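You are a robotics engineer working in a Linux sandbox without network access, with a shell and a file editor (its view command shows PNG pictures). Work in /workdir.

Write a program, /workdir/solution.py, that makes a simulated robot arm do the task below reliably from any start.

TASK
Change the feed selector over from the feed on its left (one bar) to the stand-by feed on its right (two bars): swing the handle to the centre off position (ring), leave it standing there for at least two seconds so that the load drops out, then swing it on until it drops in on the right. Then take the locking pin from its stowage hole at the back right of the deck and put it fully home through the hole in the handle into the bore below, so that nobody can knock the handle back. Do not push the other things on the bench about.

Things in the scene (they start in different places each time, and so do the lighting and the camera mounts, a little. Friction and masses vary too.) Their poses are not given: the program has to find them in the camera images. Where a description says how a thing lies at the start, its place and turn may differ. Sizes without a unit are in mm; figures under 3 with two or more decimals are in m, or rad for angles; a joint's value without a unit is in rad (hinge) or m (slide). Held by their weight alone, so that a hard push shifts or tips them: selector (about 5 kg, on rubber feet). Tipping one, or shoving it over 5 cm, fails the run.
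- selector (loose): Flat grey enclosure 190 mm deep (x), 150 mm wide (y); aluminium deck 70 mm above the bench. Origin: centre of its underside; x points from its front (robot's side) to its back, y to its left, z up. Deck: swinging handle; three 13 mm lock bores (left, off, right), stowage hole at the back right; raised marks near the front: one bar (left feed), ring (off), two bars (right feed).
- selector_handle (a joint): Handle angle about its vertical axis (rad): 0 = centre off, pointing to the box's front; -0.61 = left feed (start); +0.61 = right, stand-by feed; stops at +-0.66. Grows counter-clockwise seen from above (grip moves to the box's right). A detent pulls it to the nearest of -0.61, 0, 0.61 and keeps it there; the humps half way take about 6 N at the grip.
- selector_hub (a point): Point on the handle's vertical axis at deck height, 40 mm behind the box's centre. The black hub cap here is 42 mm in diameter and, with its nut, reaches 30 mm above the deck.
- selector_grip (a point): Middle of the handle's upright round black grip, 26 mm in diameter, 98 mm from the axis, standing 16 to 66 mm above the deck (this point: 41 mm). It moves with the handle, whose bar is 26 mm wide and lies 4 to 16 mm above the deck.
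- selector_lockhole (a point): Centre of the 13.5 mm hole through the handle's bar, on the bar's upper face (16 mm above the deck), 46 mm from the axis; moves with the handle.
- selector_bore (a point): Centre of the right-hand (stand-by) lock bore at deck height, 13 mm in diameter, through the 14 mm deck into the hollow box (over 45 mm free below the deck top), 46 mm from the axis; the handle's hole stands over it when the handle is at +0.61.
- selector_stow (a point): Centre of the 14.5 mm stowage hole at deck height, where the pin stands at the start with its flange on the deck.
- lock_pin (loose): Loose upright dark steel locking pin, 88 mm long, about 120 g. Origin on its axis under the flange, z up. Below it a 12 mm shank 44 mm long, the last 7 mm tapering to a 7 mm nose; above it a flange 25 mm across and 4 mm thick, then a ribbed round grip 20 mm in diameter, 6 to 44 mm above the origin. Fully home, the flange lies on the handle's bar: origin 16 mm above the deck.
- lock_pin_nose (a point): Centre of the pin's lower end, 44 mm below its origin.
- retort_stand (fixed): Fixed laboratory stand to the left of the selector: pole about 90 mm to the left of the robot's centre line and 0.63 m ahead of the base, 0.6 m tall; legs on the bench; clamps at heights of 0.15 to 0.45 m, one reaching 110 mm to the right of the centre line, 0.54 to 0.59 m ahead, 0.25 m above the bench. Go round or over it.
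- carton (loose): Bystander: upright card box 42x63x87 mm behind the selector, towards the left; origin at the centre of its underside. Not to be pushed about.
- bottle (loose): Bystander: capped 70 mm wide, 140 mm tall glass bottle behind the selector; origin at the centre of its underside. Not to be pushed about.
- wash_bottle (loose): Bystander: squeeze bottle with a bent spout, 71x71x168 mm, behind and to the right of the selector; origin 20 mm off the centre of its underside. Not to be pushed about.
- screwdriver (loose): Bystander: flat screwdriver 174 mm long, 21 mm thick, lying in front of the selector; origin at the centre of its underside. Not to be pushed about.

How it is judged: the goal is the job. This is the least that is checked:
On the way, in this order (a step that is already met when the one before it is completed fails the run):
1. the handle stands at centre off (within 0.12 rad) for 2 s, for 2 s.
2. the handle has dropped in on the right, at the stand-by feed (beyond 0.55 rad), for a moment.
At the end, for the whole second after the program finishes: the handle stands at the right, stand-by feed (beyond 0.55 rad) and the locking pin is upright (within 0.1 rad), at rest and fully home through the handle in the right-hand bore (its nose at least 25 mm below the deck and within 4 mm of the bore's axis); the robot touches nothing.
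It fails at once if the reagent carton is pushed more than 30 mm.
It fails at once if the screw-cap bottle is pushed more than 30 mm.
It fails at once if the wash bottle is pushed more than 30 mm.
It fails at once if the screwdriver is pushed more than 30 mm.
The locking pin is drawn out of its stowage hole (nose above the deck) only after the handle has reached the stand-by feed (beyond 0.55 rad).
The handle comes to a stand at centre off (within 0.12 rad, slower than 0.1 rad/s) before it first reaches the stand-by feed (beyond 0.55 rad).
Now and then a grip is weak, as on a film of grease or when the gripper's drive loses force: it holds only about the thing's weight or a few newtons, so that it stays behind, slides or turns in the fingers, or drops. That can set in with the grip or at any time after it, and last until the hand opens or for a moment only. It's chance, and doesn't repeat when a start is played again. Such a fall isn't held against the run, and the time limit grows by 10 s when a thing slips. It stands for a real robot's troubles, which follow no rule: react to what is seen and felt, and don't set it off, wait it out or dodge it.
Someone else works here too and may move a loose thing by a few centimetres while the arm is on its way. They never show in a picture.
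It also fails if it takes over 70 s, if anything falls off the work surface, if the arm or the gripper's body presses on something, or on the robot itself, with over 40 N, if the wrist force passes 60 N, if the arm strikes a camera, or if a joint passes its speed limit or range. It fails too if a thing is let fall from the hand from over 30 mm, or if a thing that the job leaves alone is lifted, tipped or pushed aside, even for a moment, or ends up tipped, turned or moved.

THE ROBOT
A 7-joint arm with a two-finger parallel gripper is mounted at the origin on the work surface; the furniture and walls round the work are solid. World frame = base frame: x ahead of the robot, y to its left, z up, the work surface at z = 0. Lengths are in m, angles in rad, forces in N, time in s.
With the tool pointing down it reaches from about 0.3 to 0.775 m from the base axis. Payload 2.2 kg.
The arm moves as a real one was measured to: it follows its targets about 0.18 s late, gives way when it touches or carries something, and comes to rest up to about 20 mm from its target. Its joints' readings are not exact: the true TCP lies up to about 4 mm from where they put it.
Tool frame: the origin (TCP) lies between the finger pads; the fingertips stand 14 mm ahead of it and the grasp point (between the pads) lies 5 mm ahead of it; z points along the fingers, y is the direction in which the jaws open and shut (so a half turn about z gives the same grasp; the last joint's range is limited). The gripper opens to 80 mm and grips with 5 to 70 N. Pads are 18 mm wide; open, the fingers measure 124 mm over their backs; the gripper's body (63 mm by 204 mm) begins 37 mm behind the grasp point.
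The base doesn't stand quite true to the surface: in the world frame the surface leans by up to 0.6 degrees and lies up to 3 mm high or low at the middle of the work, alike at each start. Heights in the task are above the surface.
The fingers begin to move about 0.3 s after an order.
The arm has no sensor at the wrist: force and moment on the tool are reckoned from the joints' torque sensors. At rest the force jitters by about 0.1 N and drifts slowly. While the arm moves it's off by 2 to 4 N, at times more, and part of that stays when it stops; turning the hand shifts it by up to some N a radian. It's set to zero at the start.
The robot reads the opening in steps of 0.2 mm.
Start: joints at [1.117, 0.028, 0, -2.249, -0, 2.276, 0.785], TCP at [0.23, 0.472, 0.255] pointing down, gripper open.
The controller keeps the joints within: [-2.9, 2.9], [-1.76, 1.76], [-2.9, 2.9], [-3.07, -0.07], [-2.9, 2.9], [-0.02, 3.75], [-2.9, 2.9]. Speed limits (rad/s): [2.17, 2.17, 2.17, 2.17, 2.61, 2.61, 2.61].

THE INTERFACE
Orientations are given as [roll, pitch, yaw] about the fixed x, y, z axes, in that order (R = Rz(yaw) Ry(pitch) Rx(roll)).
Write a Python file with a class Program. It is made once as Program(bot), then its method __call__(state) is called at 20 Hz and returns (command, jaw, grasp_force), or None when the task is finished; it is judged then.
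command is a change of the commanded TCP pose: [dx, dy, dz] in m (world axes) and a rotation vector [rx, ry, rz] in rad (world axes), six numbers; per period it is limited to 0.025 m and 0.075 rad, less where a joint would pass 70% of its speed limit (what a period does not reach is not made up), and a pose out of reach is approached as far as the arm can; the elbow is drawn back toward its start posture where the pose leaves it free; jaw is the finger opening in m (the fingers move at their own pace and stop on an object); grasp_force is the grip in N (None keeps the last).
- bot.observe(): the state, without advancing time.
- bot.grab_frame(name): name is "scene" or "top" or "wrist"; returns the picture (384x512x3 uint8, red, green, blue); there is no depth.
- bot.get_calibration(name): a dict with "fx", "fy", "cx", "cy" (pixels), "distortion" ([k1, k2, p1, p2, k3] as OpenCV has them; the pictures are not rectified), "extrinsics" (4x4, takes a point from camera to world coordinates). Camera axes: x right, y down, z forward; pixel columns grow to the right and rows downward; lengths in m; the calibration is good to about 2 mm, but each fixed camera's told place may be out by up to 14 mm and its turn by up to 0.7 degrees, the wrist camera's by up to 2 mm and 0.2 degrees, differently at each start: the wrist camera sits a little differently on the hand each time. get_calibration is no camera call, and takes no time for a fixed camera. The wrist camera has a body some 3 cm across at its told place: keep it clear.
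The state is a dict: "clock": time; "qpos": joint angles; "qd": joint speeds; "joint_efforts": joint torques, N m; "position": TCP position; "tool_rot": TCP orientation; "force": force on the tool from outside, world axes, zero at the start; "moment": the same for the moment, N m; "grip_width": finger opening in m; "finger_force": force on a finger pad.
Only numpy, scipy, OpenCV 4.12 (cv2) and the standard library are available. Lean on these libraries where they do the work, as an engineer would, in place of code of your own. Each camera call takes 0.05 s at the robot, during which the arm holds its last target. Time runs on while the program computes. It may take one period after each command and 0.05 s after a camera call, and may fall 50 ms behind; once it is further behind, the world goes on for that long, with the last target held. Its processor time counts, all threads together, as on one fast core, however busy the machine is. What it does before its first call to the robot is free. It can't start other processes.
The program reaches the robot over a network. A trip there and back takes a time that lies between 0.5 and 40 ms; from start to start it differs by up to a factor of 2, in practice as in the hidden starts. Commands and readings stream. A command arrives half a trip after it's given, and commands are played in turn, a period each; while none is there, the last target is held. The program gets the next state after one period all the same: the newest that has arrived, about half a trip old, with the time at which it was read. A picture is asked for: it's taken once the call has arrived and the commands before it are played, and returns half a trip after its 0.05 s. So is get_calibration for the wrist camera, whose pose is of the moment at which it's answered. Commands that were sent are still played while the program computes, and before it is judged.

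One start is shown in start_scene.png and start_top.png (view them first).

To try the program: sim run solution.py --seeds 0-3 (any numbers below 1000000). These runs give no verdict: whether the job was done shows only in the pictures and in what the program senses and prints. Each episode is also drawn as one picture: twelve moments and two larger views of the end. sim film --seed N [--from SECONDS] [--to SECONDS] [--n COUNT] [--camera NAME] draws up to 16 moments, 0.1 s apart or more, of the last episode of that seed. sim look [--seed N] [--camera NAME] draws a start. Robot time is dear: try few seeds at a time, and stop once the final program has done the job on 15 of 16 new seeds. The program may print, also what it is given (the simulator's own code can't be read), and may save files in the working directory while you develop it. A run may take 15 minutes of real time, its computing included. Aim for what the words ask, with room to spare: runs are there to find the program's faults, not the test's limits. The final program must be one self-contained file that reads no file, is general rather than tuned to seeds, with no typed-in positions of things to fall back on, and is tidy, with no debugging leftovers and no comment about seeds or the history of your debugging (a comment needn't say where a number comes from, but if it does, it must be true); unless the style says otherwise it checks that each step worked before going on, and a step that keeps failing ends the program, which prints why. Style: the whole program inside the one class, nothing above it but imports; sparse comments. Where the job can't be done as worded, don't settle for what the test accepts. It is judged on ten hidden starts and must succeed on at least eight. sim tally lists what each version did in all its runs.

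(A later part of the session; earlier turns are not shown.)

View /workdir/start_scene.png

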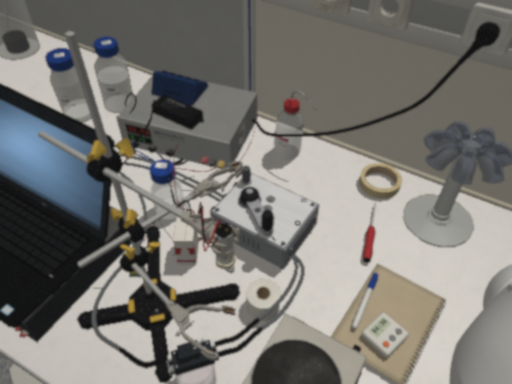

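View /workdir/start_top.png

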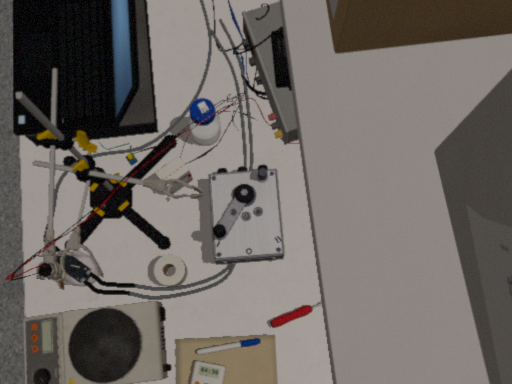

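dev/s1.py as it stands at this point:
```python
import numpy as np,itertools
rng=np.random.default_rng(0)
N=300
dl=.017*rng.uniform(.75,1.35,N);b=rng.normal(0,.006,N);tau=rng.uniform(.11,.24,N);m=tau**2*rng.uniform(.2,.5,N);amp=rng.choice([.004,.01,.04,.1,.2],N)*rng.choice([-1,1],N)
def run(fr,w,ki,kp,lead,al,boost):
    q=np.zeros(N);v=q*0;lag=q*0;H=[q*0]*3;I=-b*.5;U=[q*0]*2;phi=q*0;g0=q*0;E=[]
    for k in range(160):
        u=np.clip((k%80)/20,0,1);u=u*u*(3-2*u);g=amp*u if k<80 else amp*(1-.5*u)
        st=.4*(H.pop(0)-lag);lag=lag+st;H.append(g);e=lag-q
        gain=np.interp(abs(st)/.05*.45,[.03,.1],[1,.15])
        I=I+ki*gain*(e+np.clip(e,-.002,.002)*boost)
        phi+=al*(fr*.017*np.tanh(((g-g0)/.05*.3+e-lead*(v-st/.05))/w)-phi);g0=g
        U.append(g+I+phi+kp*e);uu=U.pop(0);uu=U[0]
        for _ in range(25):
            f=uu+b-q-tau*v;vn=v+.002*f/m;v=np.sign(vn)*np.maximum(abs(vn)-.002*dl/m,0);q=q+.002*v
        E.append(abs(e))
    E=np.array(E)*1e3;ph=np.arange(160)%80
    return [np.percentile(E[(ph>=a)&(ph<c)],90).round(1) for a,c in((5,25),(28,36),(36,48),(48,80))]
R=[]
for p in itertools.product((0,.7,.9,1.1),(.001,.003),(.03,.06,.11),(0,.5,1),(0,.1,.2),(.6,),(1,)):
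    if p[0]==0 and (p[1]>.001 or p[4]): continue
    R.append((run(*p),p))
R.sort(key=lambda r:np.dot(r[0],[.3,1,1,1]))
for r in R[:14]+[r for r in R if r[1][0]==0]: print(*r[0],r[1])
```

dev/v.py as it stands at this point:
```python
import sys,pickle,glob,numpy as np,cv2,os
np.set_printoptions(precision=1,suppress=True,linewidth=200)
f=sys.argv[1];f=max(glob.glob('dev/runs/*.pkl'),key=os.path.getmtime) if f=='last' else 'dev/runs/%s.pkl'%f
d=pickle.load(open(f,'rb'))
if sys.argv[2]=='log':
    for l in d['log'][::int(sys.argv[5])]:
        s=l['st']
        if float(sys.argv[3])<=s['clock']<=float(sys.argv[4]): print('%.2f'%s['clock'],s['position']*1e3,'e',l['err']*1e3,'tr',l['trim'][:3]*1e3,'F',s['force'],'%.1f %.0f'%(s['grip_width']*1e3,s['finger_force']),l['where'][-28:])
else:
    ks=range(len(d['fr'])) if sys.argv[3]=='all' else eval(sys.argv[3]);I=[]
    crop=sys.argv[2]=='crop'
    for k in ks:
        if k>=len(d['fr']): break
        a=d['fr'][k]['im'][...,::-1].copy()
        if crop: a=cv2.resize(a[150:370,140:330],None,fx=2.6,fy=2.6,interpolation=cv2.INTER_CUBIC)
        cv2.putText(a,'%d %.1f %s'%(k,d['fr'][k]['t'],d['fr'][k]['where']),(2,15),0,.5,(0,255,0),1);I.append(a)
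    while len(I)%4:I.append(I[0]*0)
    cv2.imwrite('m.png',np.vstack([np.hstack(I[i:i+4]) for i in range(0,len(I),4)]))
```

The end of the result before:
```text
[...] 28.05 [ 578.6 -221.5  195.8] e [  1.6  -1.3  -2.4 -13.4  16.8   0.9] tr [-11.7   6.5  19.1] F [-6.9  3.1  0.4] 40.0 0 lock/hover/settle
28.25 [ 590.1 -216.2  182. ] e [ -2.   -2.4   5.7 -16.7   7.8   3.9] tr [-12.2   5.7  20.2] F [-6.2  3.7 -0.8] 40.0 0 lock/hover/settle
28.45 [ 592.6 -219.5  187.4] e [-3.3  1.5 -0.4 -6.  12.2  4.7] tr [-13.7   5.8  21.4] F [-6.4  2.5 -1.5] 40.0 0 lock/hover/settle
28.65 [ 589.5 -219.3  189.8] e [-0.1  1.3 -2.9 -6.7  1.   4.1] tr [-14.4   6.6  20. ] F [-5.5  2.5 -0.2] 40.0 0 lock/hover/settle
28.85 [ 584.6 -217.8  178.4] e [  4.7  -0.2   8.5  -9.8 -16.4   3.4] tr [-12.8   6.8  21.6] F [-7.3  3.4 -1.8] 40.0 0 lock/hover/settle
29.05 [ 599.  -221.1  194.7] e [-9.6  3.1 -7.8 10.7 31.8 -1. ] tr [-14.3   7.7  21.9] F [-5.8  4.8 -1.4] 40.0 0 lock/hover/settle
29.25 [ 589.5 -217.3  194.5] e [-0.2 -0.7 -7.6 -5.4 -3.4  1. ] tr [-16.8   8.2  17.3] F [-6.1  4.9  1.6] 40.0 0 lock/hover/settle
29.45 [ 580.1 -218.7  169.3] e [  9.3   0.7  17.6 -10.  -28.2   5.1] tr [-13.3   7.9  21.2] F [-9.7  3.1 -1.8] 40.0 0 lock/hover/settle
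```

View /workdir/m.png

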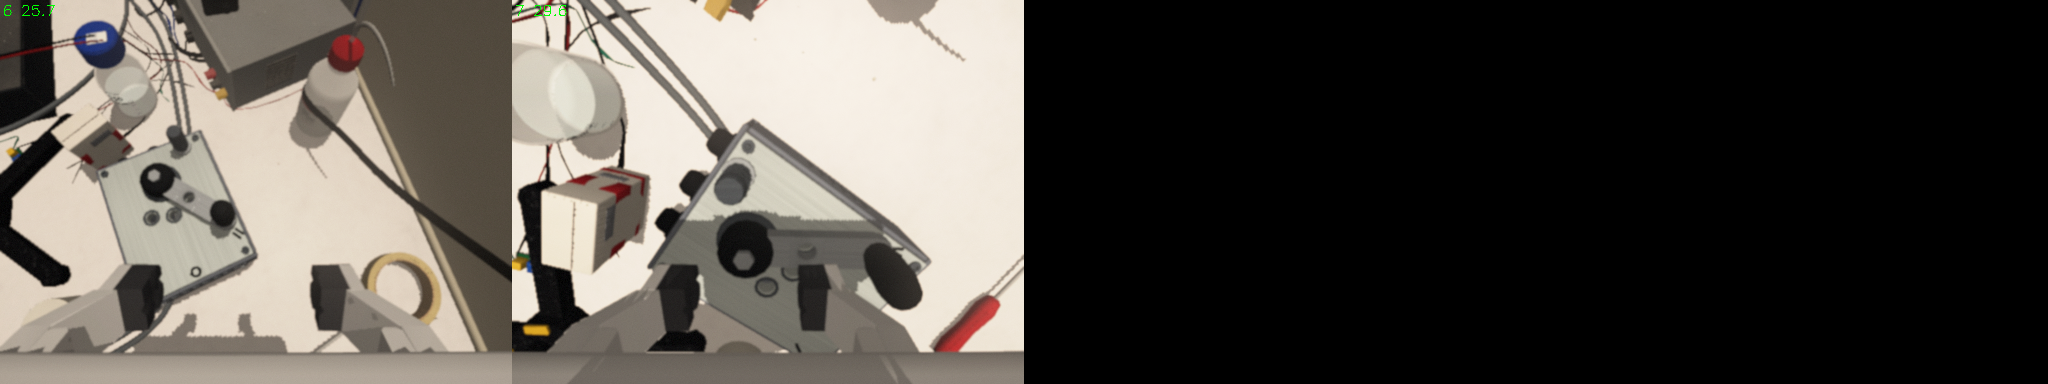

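```bash
cd /workdir; cat > dev/q.py <<'E'
exec(open('dev/fr.py').read().split("f=max")[0])
L=pickle.load(open(max(glob.glob('dev/runs/*.pkl'),key=os.path.getmtime),'rb'))['log']
for a,b,n in eval(sys.argv[1]):
  for l in L[::n]:
    s=l['st']
    if a<=s['clock']<=b:
        J=jac(s['qpos']);print('%.2f'%s['clock'],s['qpos'],np.round(s['qd']*1e3).astype(int),np.round(np.linalg.pinv(J)@l['err']*1e3).astype(int),np.linalg.svd(J)[1][-1].round(3))
  print()
E
python3 dev/q.py '[(2,8,4),(16,17.2,1),(23,25,3),(28.3,29.6,1)]'; python3 dev/v.py last img 'range(8)'
```

View /workdir/m.png

```text
2.02 [ 0.96 -0.82 -0.07 -2.82 -0.05  2.    0.8 ] [-519    2 -244  -10 -202   -7   59] [-16  13  -3  14  -6  -6  12] 0.186
2.22 [ 0.85 -0.82 -0.12 -2.82 -0.09  2.    0.82] [-624    1 -271    0 -218    2   86] [-16   7  -2  14  -4  -9  16] 0.185
2.42 [ 0.71 -0.82 -0.18 -2.82 -0.14  2.    0.83] [-707    1 -277    2 -226   -3   90] [-16   0   0  14  -3 -14  18] 0.184
2.62 [ 0.57 -0.82 -0.23 -2.82 -0.18  2.    0.85] [-752    1 -261    1 -212   -7   81] [-16  -9   3  15  -1 -20  19] 0.183
2.82 [ 0.41 -0.83 -0.28 -2.82 -0.22  2.    0.87] [-755  -26 -222   30 -175  -43   67] [-15 -16   6  14  -1 -22  19] 0.182
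3.02 [ 0.27 -0.83 -0.32 -2.82 -0.25  1.99  0.88] [-716  -47 -171   18 -129  -46   40] [-13 -16   8  11  -1 -20  18] 0.182
3.22 [ 0.13 -0.84 -0.35 -2.81 -0.27  1.98  0.88] [-638  -41 -101    5  -74  -30   15] [ -9 -12  10  11  -1 -17  15] 0.181
3.42 [ 0.02 -0.85 -0.36 -2.81 -0.28  1.98  0.88] [-497  -16  -15   68    0    1    2] [ -4  -7  12  10  -2 -16  11] 0.181
3.62 [-0.06 -0.85 -0.36 -2.79 -0.28  1.98  0.88] [-301    1    4   40   -1  -21    0] [  5  -4  13 -12  -1 -15   3] 0.185
3.82 [-0.1  -0.85 -0.34 -2.8  -0.28  1.97  0.88] [ -10   22   92 -112    1   25   -8] [10  3  3  0  2  7 -6] 0.184
4.02 [-0.1  -0.83 -0.33 -2.81 -0.28  2.05  0.87] [-136  177   -1   20    1  740 -117] [ -3  18 -17  12  -5  15 -13] 0.182
4.22 [-0.15 -0.78 -0.34 -2.8  -0.28  2.21  0.83] [-229  354  -62   29   -1  910 -244] [  7  38 -20   9   2  18 -18] 0.183
4.42 [-0.17 -0.69 -0.36 -2.8  -0.27  2.42  0.78] [ -19  539 -161   56  120 1108 -281] [ 12  49 -21  14   7  23 -16] 0.182
4.62 [-0.17 -0.57 -0.4  -2.78 -0.23  2.64  0.71] [  27  646 -199  132  312 1100 -414] [ 15  48 -21  18  10  22 -15] 0.177
4.82 [-0.13 -0.44 -0.46 -2.74 -0.14  2.84  0.62] [ 386  581 -402  193  567  873 -530] [ 18  38 -14  16   8  16 -15] 0.149
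5.02 [-0.04 -0.34 -0.54 -2.71 -0.02  2.98  0.51] [ 484  394 -412  178  523  503 -477] [ 12  15  -9   7   3   3 -11] 0.107
5.22 [ 0.02 -0.29 -0.59 -2.68  0.04  3.04  0.45] [ 38 124  -7  61 114 -11 -98] [  3 -11  -2  -6  -1  -7  -7] 0.086
5.42 [ 0.02 -0.28 -0.59 -2.68  0.06  3.04  0.44] [ -1  -2  10 -22 102   2 -80] [  5 -13  -4  -2   2  -2  -6] 0.084
6.00 [ 0.02 -0.29 -0.58 -2.68  0.08  3.04  0.41] [ 0  0  0 -1  2  1 -1] [-5 -2 -2 -1 -2 -1 -1] 0.086
6.20 [ 0.02 -0.29 -0.58 -2.69  0.11  3.04  0.39] [  92   32  -73  -78  270    3 -309] [ 21   4 -15   0  10  13 -15] 0.084
6.40 [ 0.14 -0.28 -0.66 -2.71  0.2   3.07  0.28] [1105   93 -791  -77  654  336 -724] [ 44   8 -25   5  18  25 -21] 0.069
6.60 [ 0.42 -0.26 -0.87 -2.72  0.32  3.15  0.15] [ 1520    33 -1213   -32   378   369  -545] [ 94  -2 -79   5  21  28 -41] 0.051
6.80 [ 0.72 -0.26 -1.13 -2.72  0.35  3.22  0.06] [ 1517   -61 -1305     2    -3   439  -312] [ 228  -40 -211    1    1   45  -55] 0.045
7.00 [ 1.02 -0.3  -1.39 -2.72  0.35  3.3  -0.  ] [ 1484  -305 -1277     0   -24   366  -390] [ 250  -74 -244    2  -37   50  -52] 0.051
7.20 [ 1.27 -0.37 -1.6  -2.72  0.32  3.37 -0.07] [ 910 -365 -796   46 -188  323 -256] [ 173  -79 -172   14  -30   42  -51] 0.066
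7.40 [ 1.4  -0.43 -1.72 -2.7   0.3   3.41 -0.11] [ 367 -238 -347   80  -30   82 -193] [ 112  -61 -111    7  -20   30  -42] 0.08
7.60 [ 1.45 -0.47 -1.77 -2.69  0.29  3.42 -0.15] [ 312 -172 -326   32  -50   62 -173] [ 66 -37 -59   1 -10  24 -23] 0.088
7.80 [ 1.5  -0.5  -1.82 -2.69  0.29  3.43 -0.17] [ 124 -126  -86   -3   -1   10  -48] [ 14  -5 -10   1  -2  13  -4] 0.096
8.00 [ 1.5  -0.51 -1.82 -2.69  0.29  3.44 -0.18] [  0   1   4  25  -3 136 -47] [10  2 -7  0  0 -2 -3] 0.098

16.02 [ 1.54 -0.72 -1.99 -2.61  0.36  3.48 -0.49] [-42   0   0  99   2 146   0] [ 2  2  0  4  0 -8  0] 0.148
16.07 [ 1.54 -0.72 -1.99 -2.6   0.36  3.49 -0.49] [-33   2   1 130  -1  67  -7] [  4   2   0  -2   1 -14  -1] 0.149
16.12 [ 1.53 -0.72 -1.99 -2.59  0.36  3.49 -0.49] [ -7   0   0 113   1   3 -29] [  4   2   1  -8   2 -14  -1] 0.15
16.18 [ 1.53 -0.72 -1.99 -2.59  0.36  3.49 -0.49] [  0   1  12   7  -1 -64 -49] [  4   2   1 -12   3 -13   0] 0.15
16.23 [ 1.53 -0.72 -1.99 -2.59  0.36  3.48 -0.49] [  16   -3    6  -42   -5 -183  -50] [  4   1   1 -10   4  -7   2] 0.15
16.27 [ 1.54 -0.72 -1.99 -2.6   0.36  3.47 -0.49] [  33   -1    0  -95   -1 -169    2] [ 3  1  0 -7  4  3  3] 0.149
16.32 [ 1.54 -0.72 -1.99 -2.6   0.36  3.46 -0.49] [  45    1    3 -121   49  -94    0] [ 1  1  0 -1  3  9  3] 0.149
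16.38 [ 1.54 -0.72 -1.99 -2.61  0.37  3.46 -0.49] [ 33  10  17 -82  73 -28   5] [-2  1  0  5  1 10  2] 0.148
16.43 [ 1.54 -0.72 -1.99 -2.61  0.37  3.46 -0.49] [  0  -4  25 -22  54  36   0] [-3  1  0  8 -1 10  1] 0.148
16.48 [ 1.54 -0.72 -1.99 -2.61  0.37  3.47 -0.49] [ -3  -2  -2   7  39 140   1] [-3  0  0  8 -2  6 -1] 0.148
16.52 [ 1.54 -0.72 -1.99 -2.61  0.37  3.47 -0.49] [-14  -1  -2  49   3 169   0] [-2  0  0  7 -2 -3 -1] 0.148
16.57 [ 1.54 -0.72 -1.99 -2.61  0.37  3.48 -0.49] [-25   0   1  96   0 114   0] [ -1   0   0   3  -1 -10  -2] 0.149
16.62 [ 1.54 -0.72 -1.99 -2.6   0.37  3.48 -0.5 ] [-28  -1   0 112   3  -5 -46] [  0   0   0  -2   0 -12  -1] 0.149
16.68 [ 1.54 -0.72 -1.99 -2.6   0.37  3.48 -0.5 ] [-13   2  -1  79   2  -1 -51] [  1   0   1  -7   1 -12   0] 0.149
16.73 [ 1.54 -0.72 -1.99 -2.59  0.37  3.48 -0.5 ] [   0   -1   -1   -4    2 -105  -48] [  1  -1   1  -9   2 -10   1] 0.15
16.77 [ 1.54 -0.72 -1.99 -2.59  0.37  3.47 -0.5 ] [   2   -3    0  -50    0 -211    1] [ 1 -1  1 -8  2 -1  2] 0.149
16.82 [ 1.54 -0.72 -1.99 -2.6   0.37  3.46 -0.5 ] [   6   -3   -4 -102    9 -179   -2] [ 1 -1  1 -4  2  9  3] 0.149
16.88 [ 1.54 -0.72 -1.99 -2.6   0.37  3.46 -0.5 ] [  21  -12   -1 -126   52  -87    0] [ 0  0  1  2  1 16  2] 0.149
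16.93 [ 1.54 -0.72 -1.99 -2.61  0.38  3.46 -0.5 ] [  5  -2  10 -69  33  -5  -1] [-1  0  1  7  0 16  2] 0.148
16.98 [ 1.54 -0.72 -1.99 -2.61  0.38  3.46 -0.5 ] [-2  2  8  1 21 75 -2] [-1  0  1  8 -1 15  1] 0.148
17.02 [ 1.54 -0.72 -1.99 -2.61  0.38  3.46 -0.5 ] [  1   0   1  33  -1 199  -1] [-1  0  1  8 -1  8  1] 0.148
17.07 [ 1.54 -0.72 -1.99 -2.61  0.38  3.47 -0.5 ] [  1   0   2  83   1 195   1] [-1  0  0  5  0 -2  0] 0.148
17.12 [ 1.54 -0.72 -1.99 -2.6   0.38  3.48 -0.5 ] [  0   1   1 112   0 111  -1] [ -1   0   0   0   0 -10   0] 0.149
17.18 [ 1.54 -0.72 -1.99 -2.6   0.38  3.48 -0.5 ] [  3  -1   0 103   1   6   2] [ -1   0   1  -6   0 -12  -1] 0.149

23.02 [ 1.53 -0.66 -2.01 -2.44  0.39  3.27 -0.51] [-296  327  289  -14   24 -299  148] [ -6  43   7  -8  16 -12  19] 0.148
23.17 [ 1.49 -0.62 -1.97 -2.45  0.39  3.23 -0.49] [-146  258  156  -53    1 -162  145] [ 4 23 -1 -8 12  4 15] 0.138
23.32 [ 1.48 -0.59 -1.96 -2.46  0.39  3.23 -0.47] [-88 185 102 -84  76  -3 181] [-2 12  3 -6  9  3 11] 0.131
23.47 [ 1.45 -0.55 -1.93 -2.47  0.41  3.23 -0.43] [-386  266  402 -168  173   -1  284] [-16  28  18 -14  13   2  17] 0.123
23.62 [ 1.35 -0.5  -1.83 -2.51  0.45  3.23 -0.38] [-866  440  889 -256  252    2  420] [-16  56  20 -21  22  -7  29] 0.108
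23.77 [ 1.18 -0.42 -1.65 -2.55  0.49  3.2  -0.31] [-1401   573  1410  -262   287  -288   447] [-18  79  23 -22  30 -11  43] 0.086
23.92 [ 0.96 -0.34 -1.43 -2.58  0.52  3.16 -0.24] [-1514   476  1492  -217    47  -254   516] [-100   90  106  -24   35  -13   73] 0.065
24.07 [ 0.73 -0.29 -1.21 -2.61  0.52  3.13 -0.16] [-1480   290  1464  -183   -28  -159   539] [-300   81  295  -29  -12  -32  141] 0.052
24.22 [ 0.51 -0.25 -1.   -2.64  0.47  3.11 -0.06] [-1485   129  1385  -161  -562  -146   826] [-453   32  424  -35 -130  -44  241] 0.049
24.37 [ 0.33 -0.25 -0.83 -2.66  0.4   3.09  0.04] [-765   16  696  -89 -233  -85  358] [-409  -11  372  -29 -178  -43  264] 0.053
24.52 [ 0.23 -0.24 -0.74 -2.67  0.37  3.08  0.1 ] [-914   -2  838  -36 -517  -89  787] [-331  -25  296  -21 -169  -41  230] 0.056
24.67 [ 0.09 -0.25 -0.61 -2.67  0.29  3.06  0.22] [-706  -49  635   -1 -295  -86  463] [-159  -33  136  -16  -97  -29  116] 0.066
24.82 [ 0.04 -0.26 -0.57 -2.67  0.28  3.05  0.24] [-35 -37  19   0   0 -31   2] [-109  -25   95  -15  -69  -23   84] 0.07
24.97 [ 0.04 -0.26 -0.57 -2.67  0.28  3.05  0.24] [-21   0  39 -22  -2  -6   0] [-108  -23   93  -13  -68  -21   84] 0.071

28.30 [-0.28  0.42 -0.08 -1.9   0.07  2.32  1.19] [ -9  33   0  76 -35   4  28] [  8 -13  -8  -3 -22 -11  10] 0.183
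28.35 [-0.28  0.42 -0.08 -1.9   0.07  2.32  1.19] [-13 -25   1  66 -80   0  49] [  7 -12  -7  -6 -19 -11   9] 0.182
28.40 [-0.28  0.42 -0.08 -1.9   0.06  2.32  1.19] [-11 -66  -1  16 -88 -39  44] [  7  -9  -5  -7 -16 -10   7] 0.182
28.45 [-0.28  0.41 -0.08 -1.9   0.06  2.32  1.2 ] [-10 -74  -1  -1 -77 -92  35] [  6  -5  -4  -7 -12  -7   6] 0.182
28.50 [-0.28  0.41 -0.08 -1.9   0.05  2.31  1.2 ] [  -8  -62    1    1  -49 -106   23] [  5  -2  -2  -7 -10  -2   5] 0.182
28.55 [-0.28  0.41 -0.08 -1.9   0.05  2.31  1.2 ] [ -4 -42   1   1 -25 -99  11] [ 5  1 -2 -7 -8  3  4] 0.182
28.60 [-0.28  0.41 -0.08 -1.9   0.05  2.3   1.2 ] [  1  -4   0   0  -4 -69   2] [ 5  2 -1 -7 -8  8  4] 0.182
28.65 [-0.28  0.41 -0.08 -1.9   0.05  2.3   1.2 ] [ -1   4  -1 -63  -2  -1   0] [ 5  2 -1 -5 -8  9  4] 0.182
28.70 [-0.28  0.41 -0.08 -1.9   0.05  2.3   1.2 ] [  1  35   0 -83  -9   0   2] [ 5  1 -1 -1 -7  9  4] 0.182
28.75 [-0.28  0.41 -0.08 -1.9   0.05  2.3   1.2 ] [  0  71   3 -68 -15  -3   7] [ 4 -1 -1  2 -7  9  4] 0.183
28.80 [-0.28  0.41 -0.08 -1.91  0.05  2.3   1.2 ] [ -1  89   4 -36 -24  33  13] [ 4 -5 -1  5 -6  8  4] 0.183
28.85 [-0.28  0.42 -0.08 -1.91  0.05  2.31  1.2 ] [  0  58   8   0 -38 158  15] [ 4 -9 -1  5 -5  4  3] 0.183
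28.90 [-0.28  0.42 -0.08 -1.91  0.05  2.32  1.2 ] [  2 -13  14  52 -41 231  19] [  3 -10   0   5  -4  -6   3] 0.183
28.95 [-0.28  0.42 -0.08 -1.9   0.04  2.33  1.2 ] [ -1 -41  19 149 -34 147  18] [  2  -9   0   0  -2 -16   2] 0.183
29.00 [-0.28  0.42 -0.08 -1.89  0.04  2.33  1.2 ] [  0 -78  20 173  -6   7  11] [  1  -6   0  -9  -2 -19   2] 0.182
29.05 [-0.28  0.41 -0.08 -1.89  0.04  2.33  1.2 ] [   0 -109   23  121    0  -21    4] [  1  -2  -1 -17  -2 -19   2] 0.181
29.10 [-0.28  0.4  -0.07 -1.88  0.04  2.32  1.2 ] [   0 -127   16   10   -3 -181    7] [  0   4  -1 -20  -2 -14   1] 0.181
29.15 [-0.28  0.4  -0.07 -1.88  0.04  2.31  1.2 ] [  -4  -72    9  -22   -1 -294    9] [  0   9  -2 -20  -2  -1   1] 0.181
29.20 [-0.28  0.4  -0.07 -1.89  0.04  2.3   1.2 ] [ -20    8    5  -97   -3 -267   13] [  0  11  -1 -17  -3  13   1] 0.181
29.25 [-0.29  0.4  -0.07 -1.89  0.04  2.29  1.2 ] [ -38   56    2 -211   -2 -138    2] [ 1 10 -1 -8 -3 23  1] 0.182
29.30 [-0.29  0.4  -0.07 -1.91  0.04  2.28  1.2 ] [ -48  124   -2 -212    3  -10    0] [ 2  5  0  3 -3 25  1] 0.183
29.35 [-0.29  0.41 -0.07 -1.91  0.04  2.29  1.2 ] [ -49  173    9 -143  -21  110    1] [ 4 -3  1 11 -3 23  1] 0.184
29.40 [-0.29  0.42 -0.07 -1.92  0.04  2.3   1.2 ] [-38 182  21 -23 -37 280   0] [  4 -12   2  15  -3  13   2] 0.184
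29.45 [-0.29  0.43 -0.07 -1.92  0.04  2.31  1.2 ] [-10  91  31  27 -35 390   1] [  4 -19   2  15  -2  -4   2] 0.184
29.50 [-0.29  0.43 -0.07 -1.91  0.04  2.33  1.2 ] [  1 -18  57 127 -34 323  -3] [  3 -21   1  11  -1 -22   3] 0.184
29.55 [-0.29  0.43 -0.06 -1.9   0.04  2.34  1.2 ] [  1 -77  78 249  -8  44   3] [  1 -18  -1   2  -1 -32   4] 0.183
```

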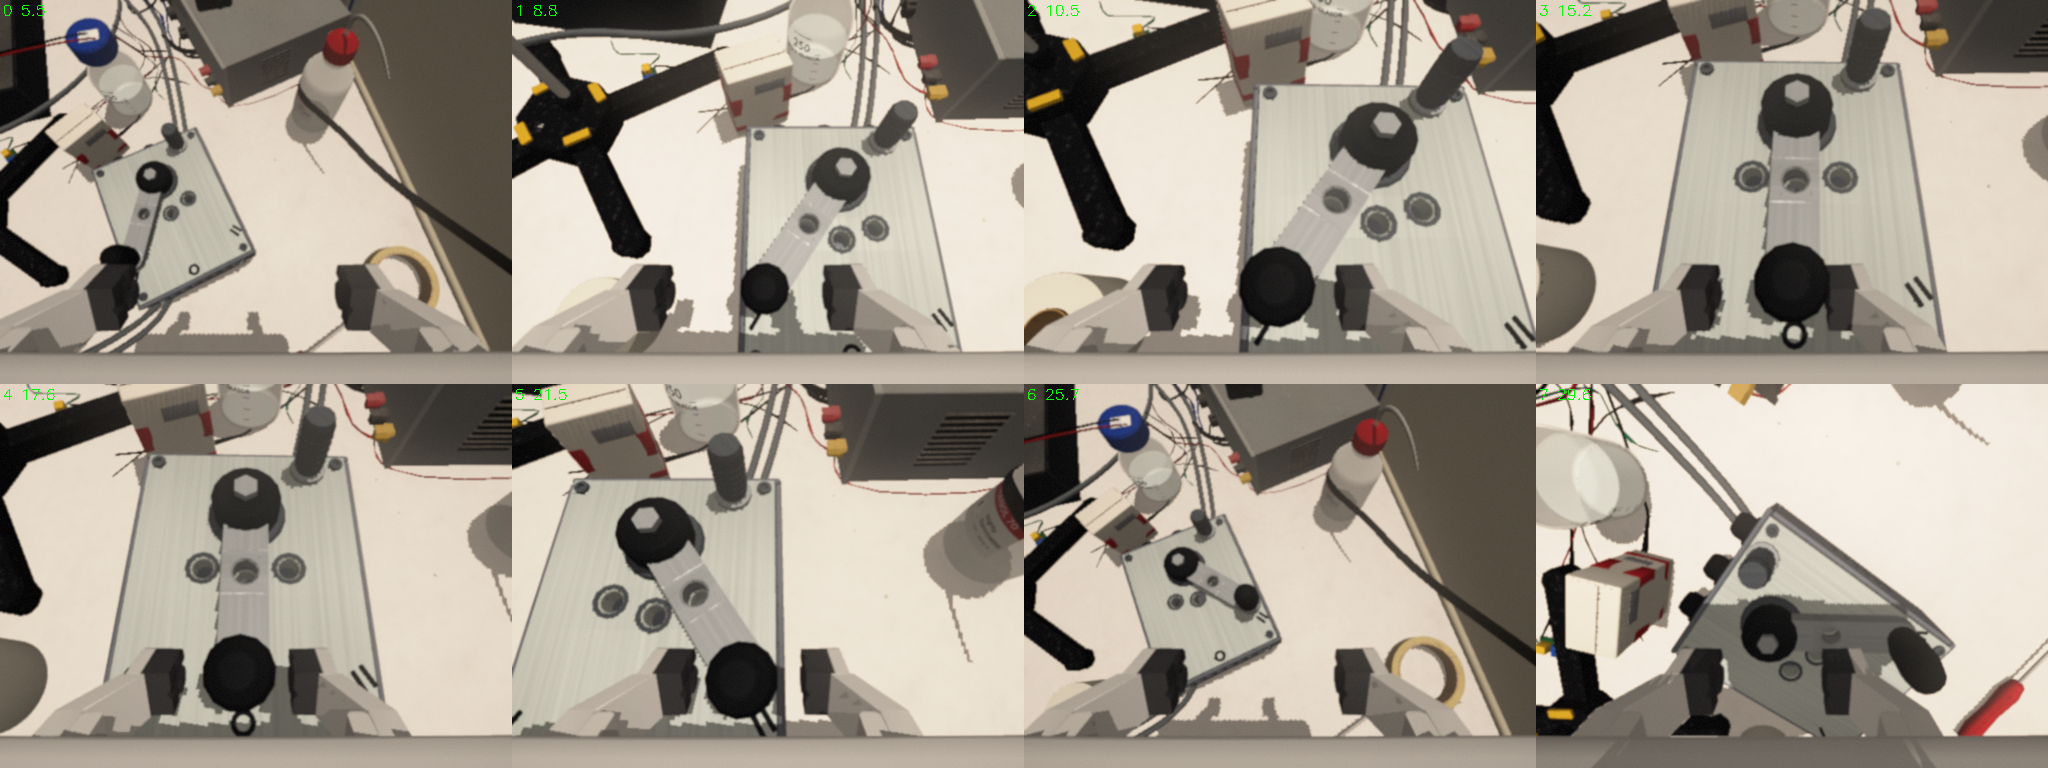

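```bash
cd /workdir; cat > dev/s1.py <<'E'
import numpy as np,itertools
rng=np.random.default_rng(0)
N=400
dl=.016*rng.uniform(.55,1.4,N);b=rng.normal(0,.006,N);tau=rng.uniform(.09,.24,N);m=tau**2*rng.uniform(.2,.6,N);amp=rng.choice([.004,.01,.04,.1,.2],N)*rng.choice([-1,1],N);dd=rng.integers(0,2,N)
def run(fr,ka,kb,cap,ki,kp):
    q=np.zeros(N);v=q*0;lag=q*0;H=[q*0]*3;I=-b*.5;U=[q*0]*3;phi=q*0;g0=q*0;E=[]
    for k in range(160):
        u=np.clip((k%80)/20,0,1);u=u*u*(3-2*u);g=amp*u if k<80 else amp*(1-.5*u)
        st=.4*(H.pop(0)-lag);lag=lag+st;H.append(g);e=lag-q
        gain=np.interp(abs(st)/.05*.45,[.03,.1],[1,.15])
        I=I+ki*gain*e
        stuck=abs(v)<.006
        phi=np.clip(phi+ka*(g-g0)+stuck*np.clip(kb*e,-cap,cap),-fr*.016,fr*.016);g0=g
        U.append(g+I+phi+kp*e*gain);U.pop(0);uu=np.where(dd,U[0],U[1])
        for _ in range(25):
            f=uu+b-q-tau*v;vn=v+.002*f/m;v=np.sign(vn)*np.maximum(abs(vn)-.002*dl/m,0);q=q+.002*v
        E.append(abs(e))
    E=np.array(E)*1e3;ph=np.arange(160)%80
    return [np.percentile(E[(ph>=a)&(ph<c)],93).round(1) for a,c in((5,25),(28,36),(36,48),(48,80))]
R=[]
for p in itertools.product((.7,.9,1.1),(3,8),(0,.5,1,2),(.0015,.003),(.06,.11),(0,.4,.8)):
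    R.append((run(*p),p))
R.sort(key=lambda r:np.dot(r[0],[.3,1,1,1]))
for r in R[:20]+[r for r in R if r[1][2]==0][:3]: print(*r[0],r[1])
E
python3 dev/s1.py
cat > dev/b.py <<'E'
import numpy as np,pickle,glob,cv2
from scipy.spatial.transform import Rotation as R
def bend(p,yaw,lean):
    z=R.from_euler('xyz',[np.pi,-lean,yaw]).apply([0,0,1]);w=np.array(p)-.2056*z;out=np.r_[w[:2]/np.hypot(*w[:2]),0]
    r=w@out-.088*-z[2];h=w[2]-.333-.088*(z@out);d=np.hypot(r,h)
    a=np.arccos((d*d+.3928**2-.3266**2)/(2*d*.3928))-np.arctan2(h,r)+.2116
    return np.round([np.arccos(z@(np.cos(a)*out-[0,0,np.sin(a)])),np.pi/2+a-np.arccos(z@out)*0],2)[0]
for p,yaw in (((.43,-.26,.3),-.3),((.46,-.25,.32),-.45),((.47,-.25,.34),-.45),((.48,-.13,.12),-.2),((.52,-.1,.12),-.2),((.37,-.15,.12),-.3),((.36,-.25,.12),-.3),((.505,-.26,.12),-.15),((.6,-.2,.1),-.3)): print(p,[bend(p,yaw,l) for l in (0,.1,.2,.3,.4,.5,.62)])
a=pickle.load(open('dev/p0.pkl','rb'))['top'];b=pickle.load(open(glob.glob('dev/p1_*.pkl')[0],'rb'))[1][0]['top']
print(a[0]['extrinsics'][:3,3],b[0]['extrinsics'][:3,3])
for z in (.5,.6,.7,.8,.9,1.0):
    o=[]
    for c,im in (a,b):
        g=cv2.cvtColor(im,cv2.COLOR_RGB2GRAY).astype(float);u=300+np.argmin(np.diff(cv2.GaussianBlur(g,(5,5),1)[350,300:400]));E=c['extrinsics'];r=E[:3,:3]@[(u-c['cx'])/c['fx'],(350-c['cy'])/c['fy'],1];o.append((u,(E[:3,3]+r*(z-E[2,3])/r[2])[1].round(3)))
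    print(z,o)
E
python3 dev/b.py
```

```text
8.8 4.9 3.4 1.9 (0.9, 8, 0.5, 0.003, 0.06, 0.8)
8.9 4.9 3.4 2.0 (0.9, 3, 0.5, 0.003, 0.06, 0.8)
8.1 6.0 3.5 1.9 (1.1, 8, 0.5, 0.003, 0.06, 0.8)
8.0 6.1 3.5 2.0 (1.1, 3, 0.5, 0.003, 0.06, 0.8)
8.7 5.1 4.4 1.9 (0.9, 8, 0.5, 0.0015, 0.06, 0.8)
8.7 5.2 4.4 1.9 (0.9, 3, 0.5, 0.0015, 0.06, 0.8)
8.0 6.4 3.3 2.1 (0.9, 8, 0.5, 0.003, 0.11, 0.8)
8.1 6.4 3.3 2.1 (0.9, 3, 0.5, 0.003, 0.11, 0.8)
8.7 5.1 4.3 2.3 (0.9, 8, 1, 0.0015, 0.06, 0.8)
8.8 4.9 3.8 3.1 (0.9, 8, 1, 0.003, 0.06, 0.8)
8.7 5.1 4.4 2.4 (0.9, 8, 2, 0.0015, 0.06, 0.8)
9.7 5.9 3.7 2.0 (0.7, 3, 0.5, 0.003, 0.11, 0.8)
9.7 5.9 3.7 2.0 (0.7, 8, 0.5, 0.003, 0.11, 0.8)
9.7 5.9 3.7 2.0 (0.7, 8, 1, 0.003, 0.11, 0.8)
8.7 5.2 4.4 2.3 (0.9, 3, 1, 0.0015, 0.06, 0.8)
8.8 5.0 3.9 3.0 (0.9, 3, 1, 0.003, 0.06, 0.8)
8.7 5.2 4.4 2.4 (0.9, 3, 2, 0.0015, 0.06, 0.8)
9.7 5.9 3.8 2.1 (0.7, 3, 1, 0.003, 0.11, 0.8)
9.7 5.9 3.8 2.2 (0.7, 3, 2, 0.003, 0.11, 0.8)
9.7 5.9 3.8 2.2 (0.7, 8, 2, 0.003, 0.11, 0.8)
10.9 5.7 5.3 4.6 (0.7, 8, 0, 0.0015, 0.06, 0.8)
10.9 5.7 5.3 4.6 (0.7, 8, 0, 0.003, 0.06, 0.8)
10.9 5.8 5.3 4.8 (0.7, 3, 0, 0.0015, 0.06, 0.8)
(0.43, -0.26, 0.3) [np.float64(0.97), np.float64(0.84), np.float64(0.71), np.float64(0.58), np.float64(0.44), np.float64(0.32), np.float64(0.21)]
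(0.46, -0.25, 0.32) [np.float64(1.03), np.float64(0.89), np.float64(0.76), np.float64(0.62), np.float64(0.47), np.float64(0.32), np.float64(0.14)]
(0.47, -0.25, 0.34) [np.float64(1.08), np.float64(0.95), np.float64(0.81), np.float64(0.67), np.float64(0.53), np.float64(0.38), np.float64(0.2)]
(0.48, -0.13, 0.12) [np.float64(0.5), np.float64(0.35), np.float64(0.2), np.float64(0.05), np.float64(0.13), np.float64(0.29), np.float64(0.5)]
(0.52, -0.1, 0.12) [np.float64(0.55), np.float64(0.4), np.float64(0.24), np.float64(0.08), np.float64(0.08), np.float64(0.24), np.float64(0.44)]
(0.37, -0.15, 0.12) [np.float64(0.4), np.float64(0.25), np.float64(0.09), np.float64(0.08), np.float64(0.26), np.float64(0.44), np.float64(0.67)]
(0.36, -0.25, 0.12) [np.float64(0.43), np.float64(0.29), np.float64(0.16), np.float64(0.1), np.float64(0.22), np.float64(0.38), np.float64(0.58)]
(0.505, -0.26, 0.12) [np.float64(0.6), np.float64(0.46), np.float64(0.32), np.float64(0.2), np.float64(0.15), np.float64(0.22), np.float64(0.39)]
(0.6, -0.2, 0.1) [np.float64(0.67), np.float64(0.52), np.float64(0.36), np.float64(0.21), np.float64(0.05), np.float64(0.11), np.float64(0.3)]
[ 0.28655711 -0.18248171  1.36139064] [ 0.25881467 -0.19193374  1.39460208]
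0.5 [(np.int64(347), np.float64(-0.277)), (np.int64(329), np.float64(-0.292))]
0.6 [(np.int64(347), np.float64(-0.266)), (np.int64(329), np.float64(-0.28))]
0.7 [(np.int64(347), np.float64(-0.255)), (np.int64(329), np.float64(-0.269))]
0.8 [(np.int64(347), np.float64(-0.244)), (np.int64(329), np.float64(-0.258))]
0.9 [(np.int64(347), np.float64(-0.233)), (np.int64(329), np.float64(-0.247))]
1.0 [(np.int64(347), np.float64(-0.222)), (np.int64(329), np.float64(-0.236))]
```

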